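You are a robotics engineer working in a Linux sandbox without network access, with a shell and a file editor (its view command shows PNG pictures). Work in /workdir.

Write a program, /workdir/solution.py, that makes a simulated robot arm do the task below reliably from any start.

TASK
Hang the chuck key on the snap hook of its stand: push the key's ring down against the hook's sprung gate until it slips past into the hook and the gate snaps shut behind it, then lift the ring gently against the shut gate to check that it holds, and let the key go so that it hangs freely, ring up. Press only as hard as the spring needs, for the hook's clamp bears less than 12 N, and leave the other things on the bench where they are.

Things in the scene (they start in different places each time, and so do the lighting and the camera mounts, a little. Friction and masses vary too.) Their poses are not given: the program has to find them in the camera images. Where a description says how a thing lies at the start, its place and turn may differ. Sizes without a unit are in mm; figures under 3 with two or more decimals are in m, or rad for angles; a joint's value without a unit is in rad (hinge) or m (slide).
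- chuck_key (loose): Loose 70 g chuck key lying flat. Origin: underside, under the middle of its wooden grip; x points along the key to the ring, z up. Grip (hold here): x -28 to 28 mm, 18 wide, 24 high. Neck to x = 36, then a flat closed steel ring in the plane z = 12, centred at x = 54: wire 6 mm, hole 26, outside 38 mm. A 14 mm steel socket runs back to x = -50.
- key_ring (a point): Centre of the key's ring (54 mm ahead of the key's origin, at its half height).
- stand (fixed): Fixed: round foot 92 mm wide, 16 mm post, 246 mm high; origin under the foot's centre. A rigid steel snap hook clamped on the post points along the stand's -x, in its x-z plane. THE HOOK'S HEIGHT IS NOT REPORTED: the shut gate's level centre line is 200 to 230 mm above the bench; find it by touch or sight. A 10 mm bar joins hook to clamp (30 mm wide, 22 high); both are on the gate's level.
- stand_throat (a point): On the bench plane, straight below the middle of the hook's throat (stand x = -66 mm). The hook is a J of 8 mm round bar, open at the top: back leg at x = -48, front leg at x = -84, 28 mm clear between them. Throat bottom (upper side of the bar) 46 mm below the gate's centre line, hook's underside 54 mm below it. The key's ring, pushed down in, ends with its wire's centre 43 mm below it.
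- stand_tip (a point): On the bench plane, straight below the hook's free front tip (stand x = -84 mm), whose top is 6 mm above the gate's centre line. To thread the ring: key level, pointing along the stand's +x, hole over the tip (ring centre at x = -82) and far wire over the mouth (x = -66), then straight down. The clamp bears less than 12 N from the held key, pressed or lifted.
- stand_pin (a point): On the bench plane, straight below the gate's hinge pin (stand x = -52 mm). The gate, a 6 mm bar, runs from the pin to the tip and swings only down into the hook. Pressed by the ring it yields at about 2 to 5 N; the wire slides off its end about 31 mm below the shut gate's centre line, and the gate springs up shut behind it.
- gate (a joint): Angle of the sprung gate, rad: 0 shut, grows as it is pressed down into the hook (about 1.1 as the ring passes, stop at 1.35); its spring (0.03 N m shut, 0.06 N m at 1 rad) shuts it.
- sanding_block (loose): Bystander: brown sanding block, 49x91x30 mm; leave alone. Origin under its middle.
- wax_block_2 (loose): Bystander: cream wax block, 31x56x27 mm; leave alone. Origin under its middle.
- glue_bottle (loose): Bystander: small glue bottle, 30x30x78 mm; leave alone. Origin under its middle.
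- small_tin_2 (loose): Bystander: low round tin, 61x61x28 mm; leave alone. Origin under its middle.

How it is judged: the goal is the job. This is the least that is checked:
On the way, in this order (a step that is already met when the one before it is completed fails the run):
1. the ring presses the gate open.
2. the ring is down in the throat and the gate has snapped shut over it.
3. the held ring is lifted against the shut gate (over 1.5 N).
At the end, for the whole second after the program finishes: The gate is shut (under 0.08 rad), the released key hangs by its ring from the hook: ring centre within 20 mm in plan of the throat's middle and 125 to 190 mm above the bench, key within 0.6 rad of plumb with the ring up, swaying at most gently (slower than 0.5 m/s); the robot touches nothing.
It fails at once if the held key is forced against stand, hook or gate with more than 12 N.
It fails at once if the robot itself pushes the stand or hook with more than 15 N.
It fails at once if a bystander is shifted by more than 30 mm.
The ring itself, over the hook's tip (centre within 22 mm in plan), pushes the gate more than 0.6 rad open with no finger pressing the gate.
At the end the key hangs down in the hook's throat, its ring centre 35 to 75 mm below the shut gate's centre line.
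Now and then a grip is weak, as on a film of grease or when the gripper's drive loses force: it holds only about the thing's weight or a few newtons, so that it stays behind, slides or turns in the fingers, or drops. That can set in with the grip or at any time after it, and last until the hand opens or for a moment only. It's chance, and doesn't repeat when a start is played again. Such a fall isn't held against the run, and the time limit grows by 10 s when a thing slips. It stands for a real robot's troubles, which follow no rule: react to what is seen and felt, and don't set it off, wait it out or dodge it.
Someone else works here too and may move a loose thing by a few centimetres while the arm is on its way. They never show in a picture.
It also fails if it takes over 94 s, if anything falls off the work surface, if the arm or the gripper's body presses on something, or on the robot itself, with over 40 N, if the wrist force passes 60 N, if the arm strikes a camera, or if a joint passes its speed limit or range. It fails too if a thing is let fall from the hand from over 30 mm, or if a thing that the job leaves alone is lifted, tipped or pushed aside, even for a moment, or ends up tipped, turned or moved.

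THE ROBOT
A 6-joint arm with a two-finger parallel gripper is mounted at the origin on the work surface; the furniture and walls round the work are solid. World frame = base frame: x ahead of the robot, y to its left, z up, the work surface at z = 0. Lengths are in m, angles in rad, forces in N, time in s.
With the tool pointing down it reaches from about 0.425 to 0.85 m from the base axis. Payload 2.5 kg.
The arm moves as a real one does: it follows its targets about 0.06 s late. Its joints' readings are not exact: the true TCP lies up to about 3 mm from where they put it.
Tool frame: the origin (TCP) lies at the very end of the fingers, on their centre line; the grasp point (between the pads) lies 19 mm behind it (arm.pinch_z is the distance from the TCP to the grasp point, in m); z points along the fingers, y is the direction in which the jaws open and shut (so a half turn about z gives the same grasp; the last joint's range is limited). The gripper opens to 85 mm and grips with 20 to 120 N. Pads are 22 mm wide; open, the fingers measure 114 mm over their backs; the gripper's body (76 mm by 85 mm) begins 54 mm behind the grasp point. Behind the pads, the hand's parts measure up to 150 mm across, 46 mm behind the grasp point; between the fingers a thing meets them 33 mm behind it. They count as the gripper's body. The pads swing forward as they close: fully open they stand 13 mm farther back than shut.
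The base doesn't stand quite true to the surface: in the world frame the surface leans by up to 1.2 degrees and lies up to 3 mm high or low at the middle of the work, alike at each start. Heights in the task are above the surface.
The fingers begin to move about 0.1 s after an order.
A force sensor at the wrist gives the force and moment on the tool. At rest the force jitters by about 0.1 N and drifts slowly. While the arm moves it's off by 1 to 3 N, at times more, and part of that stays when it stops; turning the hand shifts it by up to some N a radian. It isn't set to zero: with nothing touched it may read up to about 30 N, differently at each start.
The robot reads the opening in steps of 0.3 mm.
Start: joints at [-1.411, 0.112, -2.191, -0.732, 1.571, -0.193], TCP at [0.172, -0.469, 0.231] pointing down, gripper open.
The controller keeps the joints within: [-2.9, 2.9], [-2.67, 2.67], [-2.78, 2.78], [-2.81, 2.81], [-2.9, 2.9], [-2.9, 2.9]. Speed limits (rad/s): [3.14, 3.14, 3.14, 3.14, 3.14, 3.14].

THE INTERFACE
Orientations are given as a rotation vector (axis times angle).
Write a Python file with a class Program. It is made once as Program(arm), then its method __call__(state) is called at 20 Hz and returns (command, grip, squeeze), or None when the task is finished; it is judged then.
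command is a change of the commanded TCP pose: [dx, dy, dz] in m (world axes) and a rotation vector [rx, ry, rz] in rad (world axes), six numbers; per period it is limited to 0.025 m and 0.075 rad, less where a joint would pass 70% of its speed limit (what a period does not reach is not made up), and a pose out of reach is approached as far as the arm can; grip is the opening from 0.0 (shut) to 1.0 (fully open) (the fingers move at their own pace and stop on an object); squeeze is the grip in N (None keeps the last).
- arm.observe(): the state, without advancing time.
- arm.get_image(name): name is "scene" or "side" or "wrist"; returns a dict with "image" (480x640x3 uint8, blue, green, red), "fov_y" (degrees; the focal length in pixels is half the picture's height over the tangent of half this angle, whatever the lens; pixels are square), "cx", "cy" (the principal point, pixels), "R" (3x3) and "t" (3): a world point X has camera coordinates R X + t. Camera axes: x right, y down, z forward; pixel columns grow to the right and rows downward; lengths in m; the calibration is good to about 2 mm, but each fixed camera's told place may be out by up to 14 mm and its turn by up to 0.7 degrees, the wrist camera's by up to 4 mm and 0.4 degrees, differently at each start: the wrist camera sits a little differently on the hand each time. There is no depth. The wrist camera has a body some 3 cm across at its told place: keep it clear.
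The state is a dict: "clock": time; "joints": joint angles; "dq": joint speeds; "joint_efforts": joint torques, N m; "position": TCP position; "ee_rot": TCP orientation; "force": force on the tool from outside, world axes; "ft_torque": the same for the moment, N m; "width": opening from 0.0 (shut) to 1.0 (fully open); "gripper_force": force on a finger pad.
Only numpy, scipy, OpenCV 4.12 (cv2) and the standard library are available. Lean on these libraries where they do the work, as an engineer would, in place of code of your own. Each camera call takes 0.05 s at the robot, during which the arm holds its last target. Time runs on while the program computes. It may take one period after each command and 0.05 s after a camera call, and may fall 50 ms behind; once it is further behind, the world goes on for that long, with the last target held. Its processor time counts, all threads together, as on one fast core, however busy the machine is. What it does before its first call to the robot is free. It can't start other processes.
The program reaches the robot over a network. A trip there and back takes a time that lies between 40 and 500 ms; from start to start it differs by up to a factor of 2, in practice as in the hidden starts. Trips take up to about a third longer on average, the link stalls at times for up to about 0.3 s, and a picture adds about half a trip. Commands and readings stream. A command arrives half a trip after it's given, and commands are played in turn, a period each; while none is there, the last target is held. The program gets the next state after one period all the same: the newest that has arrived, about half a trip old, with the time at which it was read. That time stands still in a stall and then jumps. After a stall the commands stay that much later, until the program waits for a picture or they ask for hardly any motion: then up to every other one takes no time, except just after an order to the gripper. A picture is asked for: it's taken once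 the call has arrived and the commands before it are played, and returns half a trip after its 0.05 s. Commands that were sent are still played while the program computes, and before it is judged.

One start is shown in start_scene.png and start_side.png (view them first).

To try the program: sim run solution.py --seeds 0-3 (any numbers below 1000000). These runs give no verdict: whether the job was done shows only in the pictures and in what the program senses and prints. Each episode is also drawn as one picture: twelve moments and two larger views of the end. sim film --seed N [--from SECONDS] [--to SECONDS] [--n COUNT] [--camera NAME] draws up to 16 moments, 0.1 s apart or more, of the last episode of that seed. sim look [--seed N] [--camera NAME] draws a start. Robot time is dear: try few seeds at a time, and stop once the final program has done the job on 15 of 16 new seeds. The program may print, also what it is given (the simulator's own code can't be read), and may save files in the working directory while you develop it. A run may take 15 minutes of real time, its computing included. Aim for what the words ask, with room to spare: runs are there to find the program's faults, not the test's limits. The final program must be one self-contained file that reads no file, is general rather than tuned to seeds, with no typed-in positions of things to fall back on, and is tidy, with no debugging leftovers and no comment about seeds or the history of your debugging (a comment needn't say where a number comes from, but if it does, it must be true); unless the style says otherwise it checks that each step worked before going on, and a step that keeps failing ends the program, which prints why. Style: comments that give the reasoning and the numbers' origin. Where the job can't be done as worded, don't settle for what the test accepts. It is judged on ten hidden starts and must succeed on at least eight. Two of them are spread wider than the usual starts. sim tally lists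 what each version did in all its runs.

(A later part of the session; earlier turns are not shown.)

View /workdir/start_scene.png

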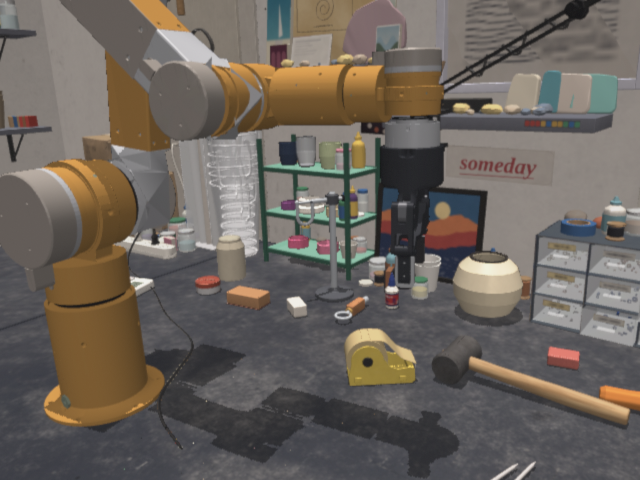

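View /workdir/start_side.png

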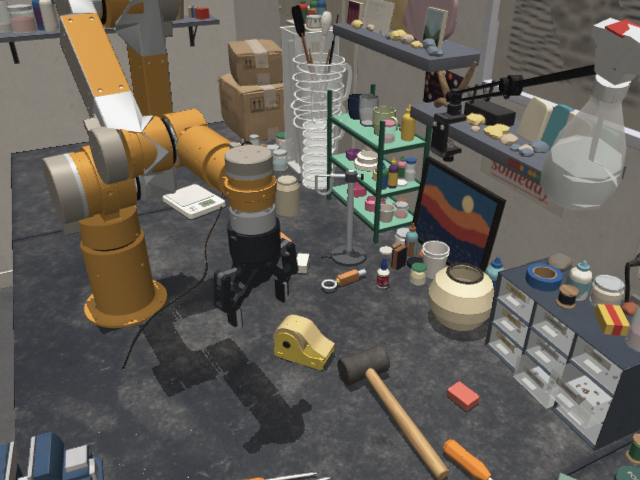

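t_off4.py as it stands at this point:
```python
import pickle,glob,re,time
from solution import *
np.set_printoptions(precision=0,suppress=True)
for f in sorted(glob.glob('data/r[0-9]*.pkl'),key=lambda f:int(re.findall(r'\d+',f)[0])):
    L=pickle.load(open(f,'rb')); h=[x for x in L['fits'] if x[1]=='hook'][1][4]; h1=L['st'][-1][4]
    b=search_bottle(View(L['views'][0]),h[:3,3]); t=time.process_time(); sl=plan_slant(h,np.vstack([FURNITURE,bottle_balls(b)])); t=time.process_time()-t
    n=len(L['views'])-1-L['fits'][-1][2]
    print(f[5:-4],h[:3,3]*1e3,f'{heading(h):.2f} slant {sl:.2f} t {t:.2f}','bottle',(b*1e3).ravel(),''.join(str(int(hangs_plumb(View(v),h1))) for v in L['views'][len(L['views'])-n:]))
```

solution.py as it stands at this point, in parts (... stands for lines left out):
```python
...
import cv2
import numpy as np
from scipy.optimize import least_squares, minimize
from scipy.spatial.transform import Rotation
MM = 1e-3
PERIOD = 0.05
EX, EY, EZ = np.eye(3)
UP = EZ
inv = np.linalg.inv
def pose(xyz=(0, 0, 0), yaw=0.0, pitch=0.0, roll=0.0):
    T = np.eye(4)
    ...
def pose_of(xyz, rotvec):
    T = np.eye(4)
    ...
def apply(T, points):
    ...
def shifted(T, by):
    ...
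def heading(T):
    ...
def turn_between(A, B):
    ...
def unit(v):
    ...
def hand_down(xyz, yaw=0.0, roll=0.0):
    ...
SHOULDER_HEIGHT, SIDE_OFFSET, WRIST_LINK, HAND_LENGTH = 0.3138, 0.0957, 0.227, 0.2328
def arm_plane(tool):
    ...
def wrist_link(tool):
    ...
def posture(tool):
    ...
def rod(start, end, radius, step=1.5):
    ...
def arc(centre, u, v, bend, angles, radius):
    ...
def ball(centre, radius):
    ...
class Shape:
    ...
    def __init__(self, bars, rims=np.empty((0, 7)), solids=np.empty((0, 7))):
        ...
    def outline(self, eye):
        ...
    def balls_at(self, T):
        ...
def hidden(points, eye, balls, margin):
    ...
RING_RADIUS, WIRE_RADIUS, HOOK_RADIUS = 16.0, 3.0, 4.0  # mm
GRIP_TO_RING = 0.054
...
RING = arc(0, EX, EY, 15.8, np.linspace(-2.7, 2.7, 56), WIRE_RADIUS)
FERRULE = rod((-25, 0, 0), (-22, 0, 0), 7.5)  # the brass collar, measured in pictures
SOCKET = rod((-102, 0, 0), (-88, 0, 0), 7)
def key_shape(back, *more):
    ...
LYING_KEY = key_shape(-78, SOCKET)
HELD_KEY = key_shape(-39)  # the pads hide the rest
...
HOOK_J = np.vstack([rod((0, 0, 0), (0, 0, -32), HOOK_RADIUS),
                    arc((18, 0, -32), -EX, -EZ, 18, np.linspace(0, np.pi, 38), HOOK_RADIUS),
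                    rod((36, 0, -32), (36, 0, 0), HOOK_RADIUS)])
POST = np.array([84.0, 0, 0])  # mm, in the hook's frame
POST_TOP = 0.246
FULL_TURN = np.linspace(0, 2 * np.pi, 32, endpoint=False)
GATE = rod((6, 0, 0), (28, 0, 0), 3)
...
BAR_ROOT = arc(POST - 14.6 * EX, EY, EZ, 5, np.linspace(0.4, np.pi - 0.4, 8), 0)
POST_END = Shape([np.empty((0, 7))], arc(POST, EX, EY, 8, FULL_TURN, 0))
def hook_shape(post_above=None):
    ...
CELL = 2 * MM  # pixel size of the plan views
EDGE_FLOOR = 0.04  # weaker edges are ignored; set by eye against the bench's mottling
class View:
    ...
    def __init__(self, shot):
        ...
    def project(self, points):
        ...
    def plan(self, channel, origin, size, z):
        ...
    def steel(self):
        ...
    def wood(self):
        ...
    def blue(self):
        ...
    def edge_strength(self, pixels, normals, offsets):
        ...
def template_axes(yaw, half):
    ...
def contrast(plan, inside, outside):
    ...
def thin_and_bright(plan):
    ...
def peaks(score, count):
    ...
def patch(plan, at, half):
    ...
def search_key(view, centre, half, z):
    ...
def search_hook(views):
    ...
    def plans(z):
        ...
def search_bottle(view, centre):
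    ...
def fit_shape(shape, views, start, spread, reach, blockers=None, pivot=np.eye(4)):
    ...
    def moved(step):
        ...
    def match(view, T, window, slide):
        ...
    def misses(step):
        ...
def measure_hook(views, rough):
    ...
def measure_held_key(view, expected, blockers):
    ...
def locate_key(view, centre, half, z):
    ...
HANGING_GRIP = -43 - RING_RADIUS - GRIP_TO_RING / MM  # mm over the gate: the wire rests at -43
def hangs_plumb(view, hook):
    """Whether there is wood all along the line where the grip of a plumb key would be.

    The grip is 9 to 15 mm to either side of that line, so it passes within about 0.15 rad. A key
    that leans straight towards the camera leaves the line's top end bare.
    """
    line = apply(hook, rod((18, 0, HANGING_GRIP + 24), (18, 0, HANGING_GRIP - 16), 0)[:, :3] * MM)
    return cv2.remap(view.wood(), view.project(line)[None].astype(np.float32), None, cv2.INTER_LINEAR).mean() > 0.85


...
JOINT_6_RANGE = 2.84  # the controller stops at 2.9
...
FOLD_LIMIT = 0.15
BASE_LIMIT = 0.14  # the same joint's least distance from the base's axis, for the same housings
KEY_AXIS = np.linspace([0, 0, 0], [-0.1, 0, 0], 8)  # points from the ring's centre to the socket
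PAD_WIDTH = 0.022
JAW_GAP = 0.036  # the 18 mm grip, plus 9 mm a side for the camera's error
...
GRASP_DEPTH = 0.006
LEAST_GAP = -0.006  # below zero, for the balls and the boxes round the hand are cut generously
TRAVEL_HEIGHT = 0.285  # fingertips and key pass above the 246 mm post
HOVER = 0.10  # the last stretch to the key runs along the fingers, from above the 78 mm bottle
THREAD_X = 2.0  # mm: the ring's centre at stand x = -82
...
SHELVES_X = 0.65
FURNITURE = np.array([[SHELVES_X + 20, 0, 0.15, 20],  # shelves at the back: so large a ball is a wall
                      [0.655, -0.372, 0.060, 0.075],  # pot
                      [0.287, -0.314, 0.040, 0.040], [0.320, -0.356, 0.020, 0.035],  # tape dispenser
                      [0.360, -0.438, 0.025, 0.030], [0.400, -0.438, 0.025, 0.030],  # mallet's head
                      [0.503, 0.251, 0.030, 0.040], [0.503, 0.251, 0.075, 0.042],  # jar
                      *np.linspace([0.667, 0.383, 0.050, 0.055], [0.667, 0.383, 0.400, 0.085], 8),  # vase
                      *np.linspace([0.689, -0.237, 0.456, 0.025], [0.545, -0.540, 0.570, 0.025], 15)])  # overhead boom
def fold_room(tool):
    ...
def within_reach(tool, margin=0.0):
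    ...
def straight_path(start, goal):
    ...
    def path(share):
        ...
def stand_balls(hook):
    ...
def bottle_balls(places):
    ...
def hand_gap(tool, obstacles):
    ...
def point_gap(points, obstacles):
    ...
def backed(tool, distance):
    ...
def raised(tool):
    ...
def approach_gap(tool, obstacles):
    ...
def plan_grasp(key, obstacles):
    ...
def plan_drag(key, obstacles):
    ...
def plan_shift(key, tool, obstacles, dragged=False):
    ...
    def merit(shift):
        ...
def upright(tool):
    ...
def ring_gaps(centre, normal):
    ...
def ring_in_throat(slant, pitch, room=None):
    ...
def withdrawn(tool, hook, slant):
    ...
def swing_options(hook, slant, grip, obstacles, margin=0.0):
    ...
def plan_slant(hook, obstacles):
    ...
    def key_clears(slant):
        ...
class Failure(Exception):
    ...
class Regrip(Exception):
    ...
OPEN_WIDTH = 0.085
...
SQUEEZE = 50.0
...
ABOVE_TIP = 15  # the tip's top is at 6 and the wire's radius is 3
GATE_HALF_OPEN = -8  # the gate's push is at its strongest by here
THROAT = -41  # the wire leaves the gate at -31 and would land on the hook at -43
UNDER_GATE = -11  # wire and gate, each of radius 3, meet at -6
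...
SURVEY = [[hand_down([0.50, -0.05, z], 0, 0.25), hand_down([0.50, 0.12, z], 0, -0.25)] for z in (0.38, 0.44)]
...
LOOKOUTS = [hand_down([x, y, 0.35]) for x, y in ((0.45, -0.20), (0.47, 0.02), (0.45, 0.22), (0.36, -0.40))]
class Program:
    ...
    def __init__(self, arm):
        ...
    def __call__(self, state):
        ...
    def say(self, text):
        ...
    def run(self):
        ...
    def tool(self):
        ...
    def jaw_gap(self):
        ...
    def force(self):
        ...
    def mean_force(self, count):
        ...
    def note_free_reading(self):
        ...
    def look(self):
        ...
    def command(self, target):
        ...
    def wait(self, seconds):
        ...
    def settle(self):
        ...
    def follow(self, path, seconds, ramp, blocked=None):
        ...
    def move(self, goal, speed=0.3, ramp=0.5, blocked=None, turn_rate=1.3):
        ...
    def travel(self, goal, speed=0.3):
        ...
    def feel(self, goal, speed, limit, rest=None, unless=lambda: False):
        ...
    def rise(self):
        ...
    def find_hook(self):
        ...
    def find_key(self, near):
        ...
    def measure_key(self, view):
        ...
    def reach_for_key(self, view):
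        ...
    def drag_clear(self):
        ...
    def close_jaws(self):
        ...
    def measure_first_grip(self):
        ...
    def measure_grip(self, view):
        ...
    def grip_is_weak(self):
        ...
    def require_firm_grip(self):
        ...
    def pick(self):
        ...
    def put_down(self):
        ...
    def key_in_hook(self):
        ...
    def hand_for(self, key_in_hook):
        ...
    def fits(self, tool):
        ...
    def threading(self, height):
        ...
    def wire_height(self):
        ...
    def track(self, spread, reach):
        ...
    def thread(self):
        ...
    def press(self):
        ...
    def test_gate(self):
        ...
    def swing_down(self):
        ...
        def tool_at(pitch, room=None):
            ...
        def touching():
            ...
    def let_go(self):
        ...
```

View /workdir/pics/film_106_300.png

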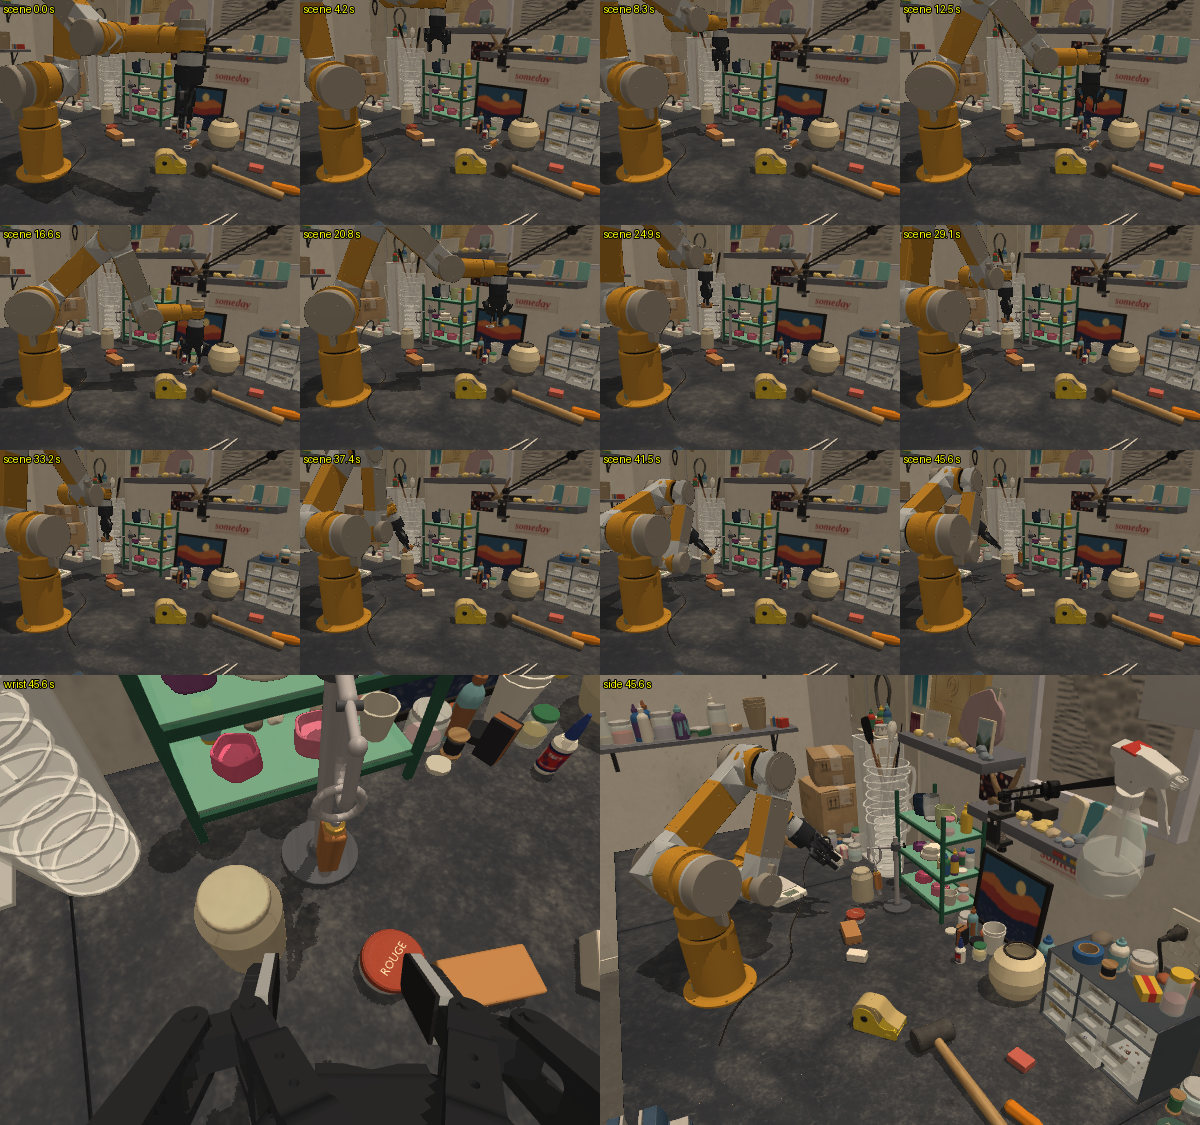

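```bash
cd /workdir && md5sum solution.py && sim run solution.py --seeds 400-407 2>&1 | sed 's/(forces smoothed.*limit)//' | grep -v "printed:"
```

```text
0ec54adcf034ae24f6f5049ca31be324  solution.py
seed 400: ran (46.88 s, 0.66 s of it while the program computed)
  peaks : {'wrist_N': 7.37, 'joint_speed': 0.42}
    [  8.2 s] hook's tip at [ 0.423 -0.04   0.211], heading -0.55; threading at a slant of -0.79
    [ 31.2 s] lifted the ring with 5.1 N
    [ 40.8 s] letting go 0.56 rad from plumb, the grip 13 mm above where it will hang
    [ 45.5 s] done: the gate held and the key hangs
seed 401: ran (43.46 s, 0.76 s of it while the program computed)
  peaks : {'wrist_N': 7.27, 'joint_speed': 0.48}; upsets: ['chuck_key was moved 19 mm at 10.8 s']
    [  8.3 s] hook's tip at [ 0.445 -0.015  0.224], heading 0.51; threading at a slant of 0.68
    [ 29.3 s] lifted the ring with 5.0 N
    [ 39.5 s] letting go 0.44 rad from plumb, the grip 8 mm above where it will hang
    [ 42.1 s] done: the gate held and the key hangs
seed 402: ran (62.68 s, 1.27 s of it while the program computed)
  peaks : {'wrist_N': 15.8, 'joint_speed': 0.45}; upsets: ['chuck_key was moved 20 mm at 11.0 s']
    [  8.1 s] hook's tip at [0.517 0.142 0.198], heading 0.04; threading at a slant of -0.52
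    [ 21.3 s] the key needs a new grip: the gripper has lost its force
    [ 48.1 s] lifted the ring with 4.3 N
    [ 55.8 s] letting go 0.88 rad from plumb, the grip 27 mm above where it will hang
    [ 61.4 s] done: the gate held and the key hangs
seed 403: ran (46.44 s, 0.82 s of it while the program computed)
  peaks : {'wrist_N': 7.18, 'joint_speed': 0.37}; upsets: ['chuck_key was moved 28 mm at 11.4 s']
    [  8.4 s] hook's tip at [0.513 0.112 0.224], heading 0.50; threading at a slant of 0.52
    [ 12.6 s] the key is 28 mm from where it was seen; reaching again
    [ 31.5 s] lifted the ring with 4.9 N
    [ 41.2 s] letting go 0.58 rad from plumb, the grip 13 mm above where it will hang
    [ 45.1 s] done: the gate held and the key hangs
seed 404: ran (46.24 s, 0.78 s of it while the program computed)
  peaks : {'wrist_N': 5.7, 'joint_speed': 0.58}; upsets: ['chuck_key was moved 27 mm at 10.7 s']
    [  8.0 s] hook's tip at [0.48  0.055 0.199], heading -0.20; threading at a slant of -0.84
    [ 11.8 s] the key is 26 mm from where it was seen; reaching again
    [ 30.4 s] lifted the ring with 4.2 N
    [ 39.8 s] letting go 0.61 rad from plumb, the grip 15 mm above where it will hang
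    [ 44.9 s] done: the gate held and the key hangs
seed 405: ran (43.68 s, 0.8 s of it while the program computed)
  peaks : {'wrist_N': 7.55, 'joint_speed': 0.39}
    [  8.2 s] hook's tip at [ 0.534 -0.046  0.203], heading 0.27; threading at a slant of 0.52
    [ 28.7 s] lifted the ring with 5.3 N
    [ 38.3 s] letting go 0.61 rad from plumb, the grip 14 mm above where it will hang
    [ 42.4 s] done: the gate held and the key hangs
seed 406: ran (45.56 s, 0.67 s of it while the program computed)
  peaks : {'wrist_N': 6.76, 'joint_speed': 0.41}
    [  8.3 s] hook's tip at [ 0.469 -0.105  0.226], heading -0.09; threading at a slant of 0.84
    [ 30.3 s] lifted the ring with 4.6 N
    [ 39.9 s] letting go 0.55 rad from plumb, the grip 13 mm above where it will hang
    [ 44.2 s] done: the gate held and the key hangs
seed 407: ran (43.88 s, 0.84 s of it while the program computed)
  peaks : {'wrist_N': 5.7, 'joint_speed': 0.61}
    [  8.2 s] hook's tip at [ 0.485 -0.009  0.218], heading 0.31; threading at a slant of 0.63
    [ 28.8 s] lifted the ring with 4.3 N
    [ 38.1 s] letting go 0.60 rad from plumb, the grip 14 mm above where it will hang
    [ 42.5 s] done: the gate held and the key hangs
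seed 400 drawn, picture: /workdir/pics/film_114_400.png
seed 401 drawn, picture: /workdir/pics/film_114_401.png
seed 402 drawn, picture: /workdir/pics/film_114_402.png
seed 403 drawn, picture: /workdir/pics/film_114_403.png
seed 404 drawn, picture: /workdir/pics/film_114_404.png
seed 405 drawn, picture: /workdir/pics/film_114_405.png
seed 406 drawn, picture: /workdir/pics/film_114_406.png
seed 407 drawn, picture: /workdir/pics/film_114_407.png
8 run
```

```bash
cd /workdir && sim film --seed 402 --from 19 --to 34 --n 16 --camera wrist; sim run solution.py --seeds 408-415 2>&1 | sed 's/(forces smoothed.*limit)//' | grep -v "printed:"
```

```text
picture: /workdir/pics/part_7_402.png
seed 408: ran (55.7 s, 0.74 s of it while the program computed)
  peaks : {'wrist_N': 6.9, 'joint_speed': 0.46}; upsets: ['chuck_key was moved 26 mm at 11.1 s']
    [  8.7 s] hook's tip at [ 0.424 -0.092  0.206], heading 0.47; threading at a slant of 0.58
    [ 13.2 s] the key is 32 mm from where it was seen; reaching again
    [ 33.9 s] lifted the ring with 4.6 N
    [ 45.2 s] letting go 0.34 rad from plumb, the grip 5 mm above where it will hang
    [ 54.3 s] stopped: the key is not seen to hang plumb from the hook
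seed 409: ran (49.94 s, 0.76 s of it while the program computed)
  peaks : {'wrist_N': 7.18, 'joint_speed': 0.4}
    [  8.1 s] hook's tip at [0.477 0.074 0.207], heading 0.34; threading at a slant of 0.73
    [ 34.1 s] lifted the ring with 4.8 N
    [ 43.9 s] letting go 0.55 rad from plumb, the grip 13 mm above where it will hang
    [ 48.6 s] done: the gate held and the key hangs
seed 410: ran (54.43 s, 1.02 s of it while the program computed)
  peaks : {'wrist_N': 6.68, 'joint_speed': 0.39}
    [  8.2 s] hook's tip at [0.496 0.025 0.22 ], heading -0.09; threading at a slant of -0.94
    [ 16.4 s] the key needs a new grip: the gripper has lost its force
    [ 38.2 s] lifted the ring with 4.6 N
    [ 48.0 s] letting go 0.59 rad from plumb, the grip 16 mm above where it will hang
    [ 53.1 s] done: the gate held and the key hangs
seed 411: ran (45.4 s, 0.85 s of it while the program computed)
  peaks : {'wrist_N': 5.98, 'joint_speed': 0.42}; upsets: ['chuck_key was moved 29 mm at 11.1 s']
    [  8.2 s] hook's tip at [0.452 0.124 0.223], heading 0.02; threading at a slant of -0.68
    [ 12.1 s] the key is 29 mm from where it was seen; reaching again
    [ 31.2 s] lifted the ring with 4.2 N
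    [ 39.4 s] letting go 0.72 rad from plumb, the grip 20 mm above where it will hang
    [ 44.1 s] done: the gate held and the key hangs
seed 412: ran (46.13 s, 0.84 s of it while the program computed)
  peaks : {'wrist_N': 7.36, 'joint_speed': 0.53}
    [  8.1 s] hook's tip at [0.42  0.122 0.218], heading -0.45; threading at a slant of -0.52
    [ 30.6 s] lifted the ring with 4.8 N
    [ 40.2 s] letting go 0.60 rad from plumb, the grip 13 mm above where it will hang
    [ 44.8 s] done: the gate held and the key hangs
seed 413: ran (47.13 s, 0.93 s of it while the program computed)
  peaks : {'wrist_N': 6.07, 'joint_speed': 0.45}; upsets: ['chuck_key was moved 29 mm at 10.8 s']
    [  8.1 s] hook's tip at [0.442 0.018 0.2  ], heading -0.33; threading at a slant of -0.79
    [ 11.9 s] the key is 31 mm from where it was seen; reaching again
    [ 31.1 s] lifted the ring with 3.9 N
    [ 41.0 s] letting go 0.57 rad from plumb, the grip 13 mm above where it will hang
    [ 45.8 s] done: the gate held and the key hangs
seed 414: ran (61.3 s, 1.72 s of it while the program computed)
  peaks : {'wrist_N': 6.95, 'joint_speed': 0.43}
    [  8.0 s] hook's tip at [0.493 0.125 0.223], heading 0.13; threading at a slant of 0.89
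    [ 20.3 s] the key needs a new grip: it lies too awkwardly for a good grip and is being moved
    [ 45.2 s] lifted the ring with 4.5 N
    [ 54.5 s] letting go 0.60 rad from plumb, the grip 17 mm above where it will hang
    [ 60.0 s] done: the gate held and the key hangs
seed 415: ran (46.54 s, 0.84 s of it while the program computed)
  peaks : {'wrist_N': 7.43, 'joint_speed': 0.48}
    [  8.4 s] hook's tip at [0.455 0.084 0.195], heading -0.10; threading at a slant of -0.89
    [ 30.1 s] lifted the ring with 4.9 N
    [ 39.9 s] letting go 0.56 rad from plumb, the grip 14 mm above where it will hang
    [ 45.2 s] done: the gate held and the key hangs
seed 408 drawn, picture: /workdir/pics/film_122_408.png
seed 409 drawn, picture: /workdir/pics/film_122_409.png
seed 410 drawn, picture: /workdir/pics/film_122_410.png
seed 411 drawn, picture: /workdir/pics/film_122_411.png
seed 412 drawn, picture: /workdir/pics/film_122_412.png
seed 413 drawn, picture: /workdir/pics/film_122_413.png
seed 414 drawn, picture: /workdir/pics/film_122_414.png
seed 415 drawn, picture: /workdir/pics/film_122_415.png
8 run
```

View /workdir/pics/film_122_408.png

View /workdir/pics/part_7_402.png

```bash
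cd /workdir && python3 - <<'E'
import cv2,numpy as np,glob
t=[]
for s in range(400,416):
    im=cv2.imread(glob.glob(f'pics/film_*_{s}.png')[-1])[675:1035,80:530].copy(); cv2.putText(im,str(s),(5,25),0,.8,(0,255,255),2); t.append(im)
cv2.imwrite('m.png',np.vstack([np.hstack(t[i:i+4]) for i in range(0,16,4)]))
E
```

View /workdir/m.png

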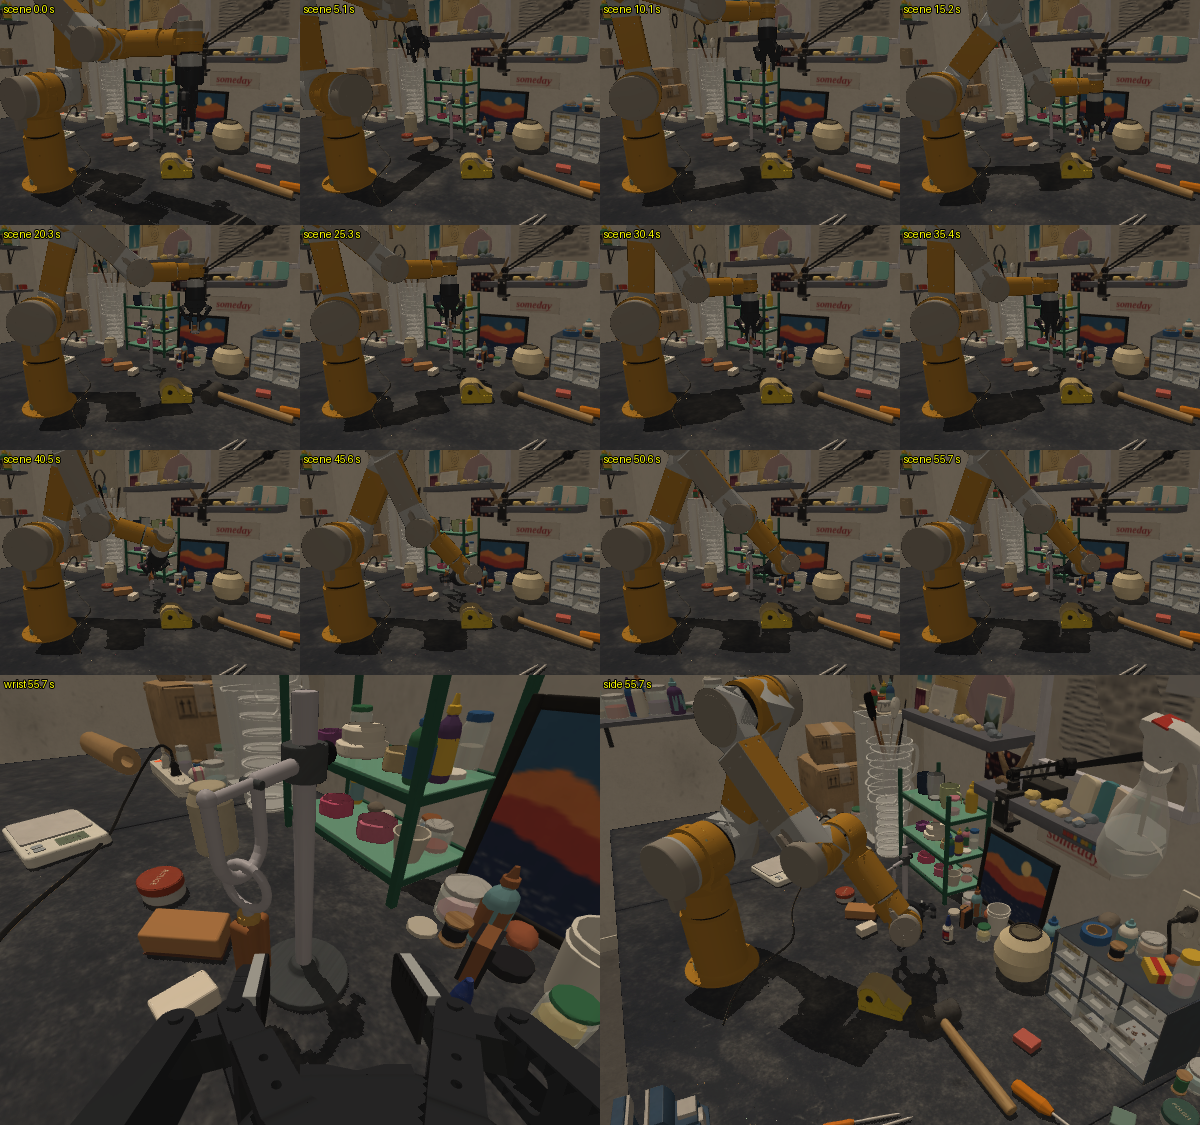

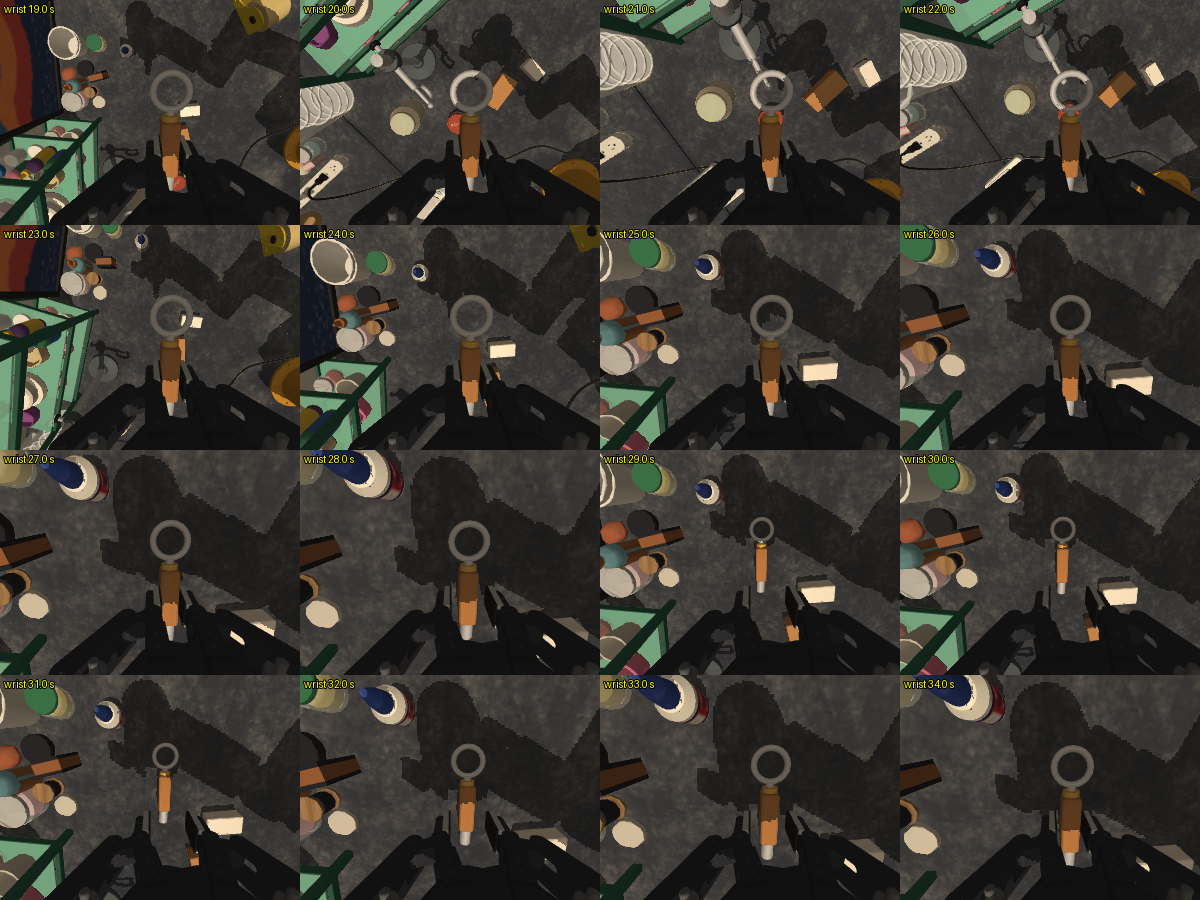

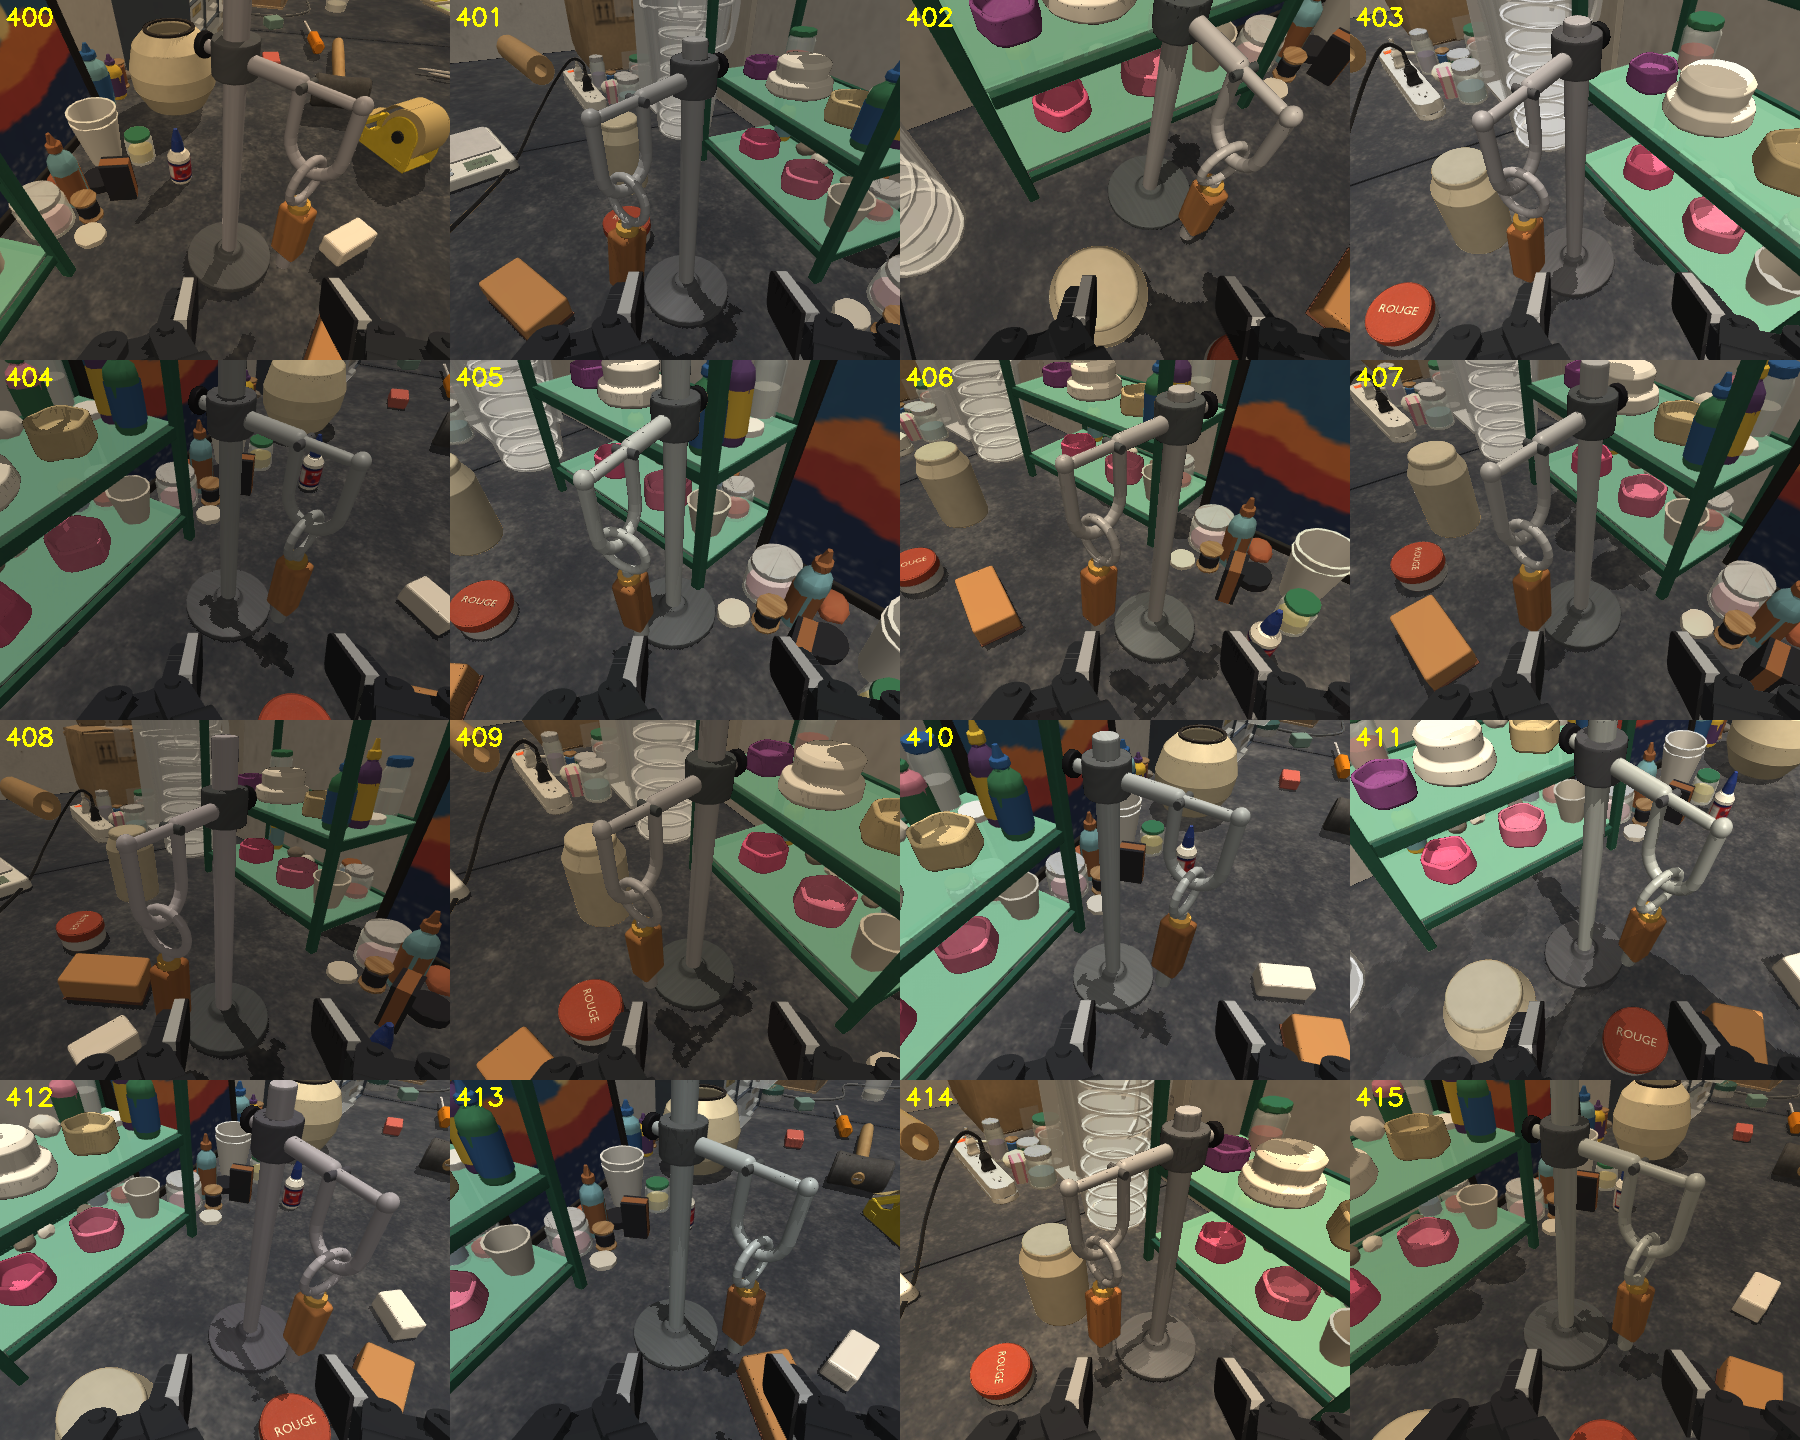

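```bash
cd /workdir && cp solution.py sol_400.py && python3 - <<'E'
s=open('p2.py').read()
def rep(a,b):
    global s
    assert s.count(a)==1,(s.count(a),a)
    s=s.replace(a,b)
rep('''    """Whether there is wood all along the line where the grip of a plumb key would be.

    The grip is 9 to 15 mm to either side of that line, so it passes within about 0.15 rad. A key
    that leans straight towards the camera leaves the line's top end bare.
''','''    """Whether there is wood all along the line where the upper half of a plumb key's grip would be.

    The grip is 9 to 15 mm to either side of that line, so it passes within about 0.2 rad. A key
    that leans straight towards the camera leaves the line's top end bare. A finger may hide the
    lower half.
''')
rep("(18, 0, HANGING_GRIP - 16)","(18, 0, HANGING_GRIP + 2)")
open('p2.py','w').write(s)
E
cat p1.py p2.py > solution.py; diff sol_400.py solution.py; python3 -m pyflakes solution.py; OMP_NUM_THREADS=1 python3 t_off4.py | awk '{print $1,$NF}' | paste - - - -; sim run solution.py --seeds 408,416,417 2>&1 | sed 's/(forces smoothed.*limit)//' | grep -v "printed:"; sim tally | tail -25; grep -n "^import\|^from\|open(" solution.py
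```

```text
435c435
<     """Whether there is wood all along the line where the grip of a plumb key would be.
---
>     """Whether there is wood all along the line where the upper half of a plumb key's grip would be.
437,438c437,439
<     The grip is 9 to 15 mm to either side of that line, so it passes within about 0.15 rad. A key
<     that leans straight towards the camera leaves the line's top end bare.
---
>     The grip is 9 to 15 mm to either side of that line, so it passes within about 0.2 rad. A key
>     that leans straight towards the camera leaves the line's top end bare. A finger may hide the
>     lower half.
440c441
<     line = apply(hook, rod((18, 0, HANGING_GRIP + 24), (18, 0, HANGING_GRIP - 16), 0)[:, :3] * MM)
---
>     line = apply(hook, rod((18, 0, HANGING_GRIP + 24), (18, 0, HANGING_GRIP + 2), 0)[:, :3] * MM)
r0 01101111111111111	r1 11	r2 010010110111111111	r3 []
r4 01101111110111111	r5 0001001110111111	r6 0011001111111111	r7 0011111111111111
r8 0010010010010010000000000000000000000000	r9 0111101111111111	r10 0100101011010111111111	r11 0111011111111111
r12 01011110111111111	r13 011111111111111	r14 011111111111111	r15 001110111111
r16 01011011111111111	r17 0101111010110111111111	r18 011011011111111	r19 01001010110111111111
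r20 1001001101111111111	r21 011001111111111	r22 0111111111	r23 0111111011010111111111
r25 0110111111111	r26 01011010111111111	r27 01101101111111111	r38 011011111111111111
r41 01101110111111111	r53 01001101101111111111	r59 010010110111111111	r106 011011111111111111
r108 001001101101111111111	r204 0000000000000101001001001001001000010000	r300 10110110	
seed 408: ran (49.06 s, 0.69 s of it while the program computed)
  peaks : {'wrist_N': 7.01, 'joint_speed': 0.46}; upsets: ['chuck_key was moved 26 mm at 11.1 s']
    [  8.6 s] hook's tip at [ 0.424 -0.093  0.206], heading 0.47; threading at a slant of 0.58
    [ 13.2 s] the key is 32 mm from where it was seen; reaching again
    [ 33.9 s] lifted the ring with 4.7 N
    [ 45.1 s] letting go 0.34 rad from plumb, the grip 5 mm above where it will hang
    [ 47.7 s] done: the gate held and the key hangs
seed 416: ran (46.18 s, 0.82 s of it while the program computed)
  peaks : {'wrist_N': 7.22, 'joint_speed': 0.41}
    [  8.2 s] hook's tip at [0.513 0.128 0.211], heading 0.03; threading at a slant of -0.89
    [ 30.8 s] lifted the ring with 4.8 N
    [ 40.2 s] letting go 0.63 rad from plumb, the grip 17 mm above where it will hang
    [ 44.9 s] done: the gate held and the key hangs
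seed 417: ran (50.52 s, 1.42 s of it while the program computed)
  peaks : {'wrist_N': 7.65, 'joint_speed': 0.33}
    [  8.0 s] hook's tip at [0.536 0.019 0.223], heading -0.07; threading at a slant of 0.84
    [ 15.7 s] the key needs a new grip: the gripper has lost its force
    [ 36.1 s] lifted the ring with 4.2 N
    [ 45.6 s] letting go 0.57 rad from plumb, the grip 14 mm above where it will hang
    [ 49.2 s] done: the gate held and the key hangs
seed 408 drawn, picture: /workdir/pics/film_125_408.png
seed 416 drawn, picture: /workdir/pics/film_125_416.png
seed 417 drawn, picture: /workdir/pics/film_125_417.png
3 run
versions 1-13: 67 runs
version 14, dev.py: 2 runs, on seeds 2,41; peak wrist force 8 N, highest fall 0 mm, largest shift of a thing to be left alone 0 mm
version 15, solution.py: 10 runs, on seeds 100-109; peak wrist force 16 N, highest fall 1 mm, largest shift of a thing to be left alone 0 mm
version 16, dev.py: 2 runs, on seeds 106,108; peak wrist force 5 N, highest fall 0 mm, largest shift of a thing to be left alone 0 mm
version 17, dev.py: 2 runs, on seeds 106,108; peak wrist force 6 N, highest fall 0 mm, largest shift of a thing to be left alone 0 mm
version 18, dev.py: 3 runs, on seeds 41,108,204; peak wrist force 8 N, highest fall 10 mm, largest shift of a thing to be left alone 0 mm
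version 19, solution.py: 8 runs, on seeds 200-207; peak wrist force 8 N, highest fall 11 mm, largest shift of a thing to be left alone 0 mm
version 20, solution.py: 9 runs, on seeds 204,300-307; peak wrist force 32 N, highest fall 2 mm, largest shift of a thing to be left alone 0 mm
version 21, dev.py: 1 runs, on seeds 300; peak wrist force 27 N, highest fall 3 mm, largest shift of a thing to be left alone 0 mm
version 22, dev.py: 1 runs, on seeds 300; peak wrist force 7 N, highest fall 4 mm, largest shift of a thing to be left alone 0 mm
version 23, dev.py: 1 runs, on seeds 300; peak wrist force 7 N, highest fall 1 mm, largest shift of a thing to be left alone 0 mm
version 24, solution.py: 16 runs, on seeds 400-415; peak wrist force 16 N, highest fall 2 mm, largest shift of a thing to be left alone 0 mm
version 25, solution.py as it stands: 3 runs, on seeds 408,416-417; peak wrist force 8 N, highest fall 1 mm, largest shift of a thing to be left alone 0 mm
18:import cv2
19:import numpy as np
20:from scipy.optimize import least_squares, minimize
21:from scipy.spatial.transform import Rotation
```

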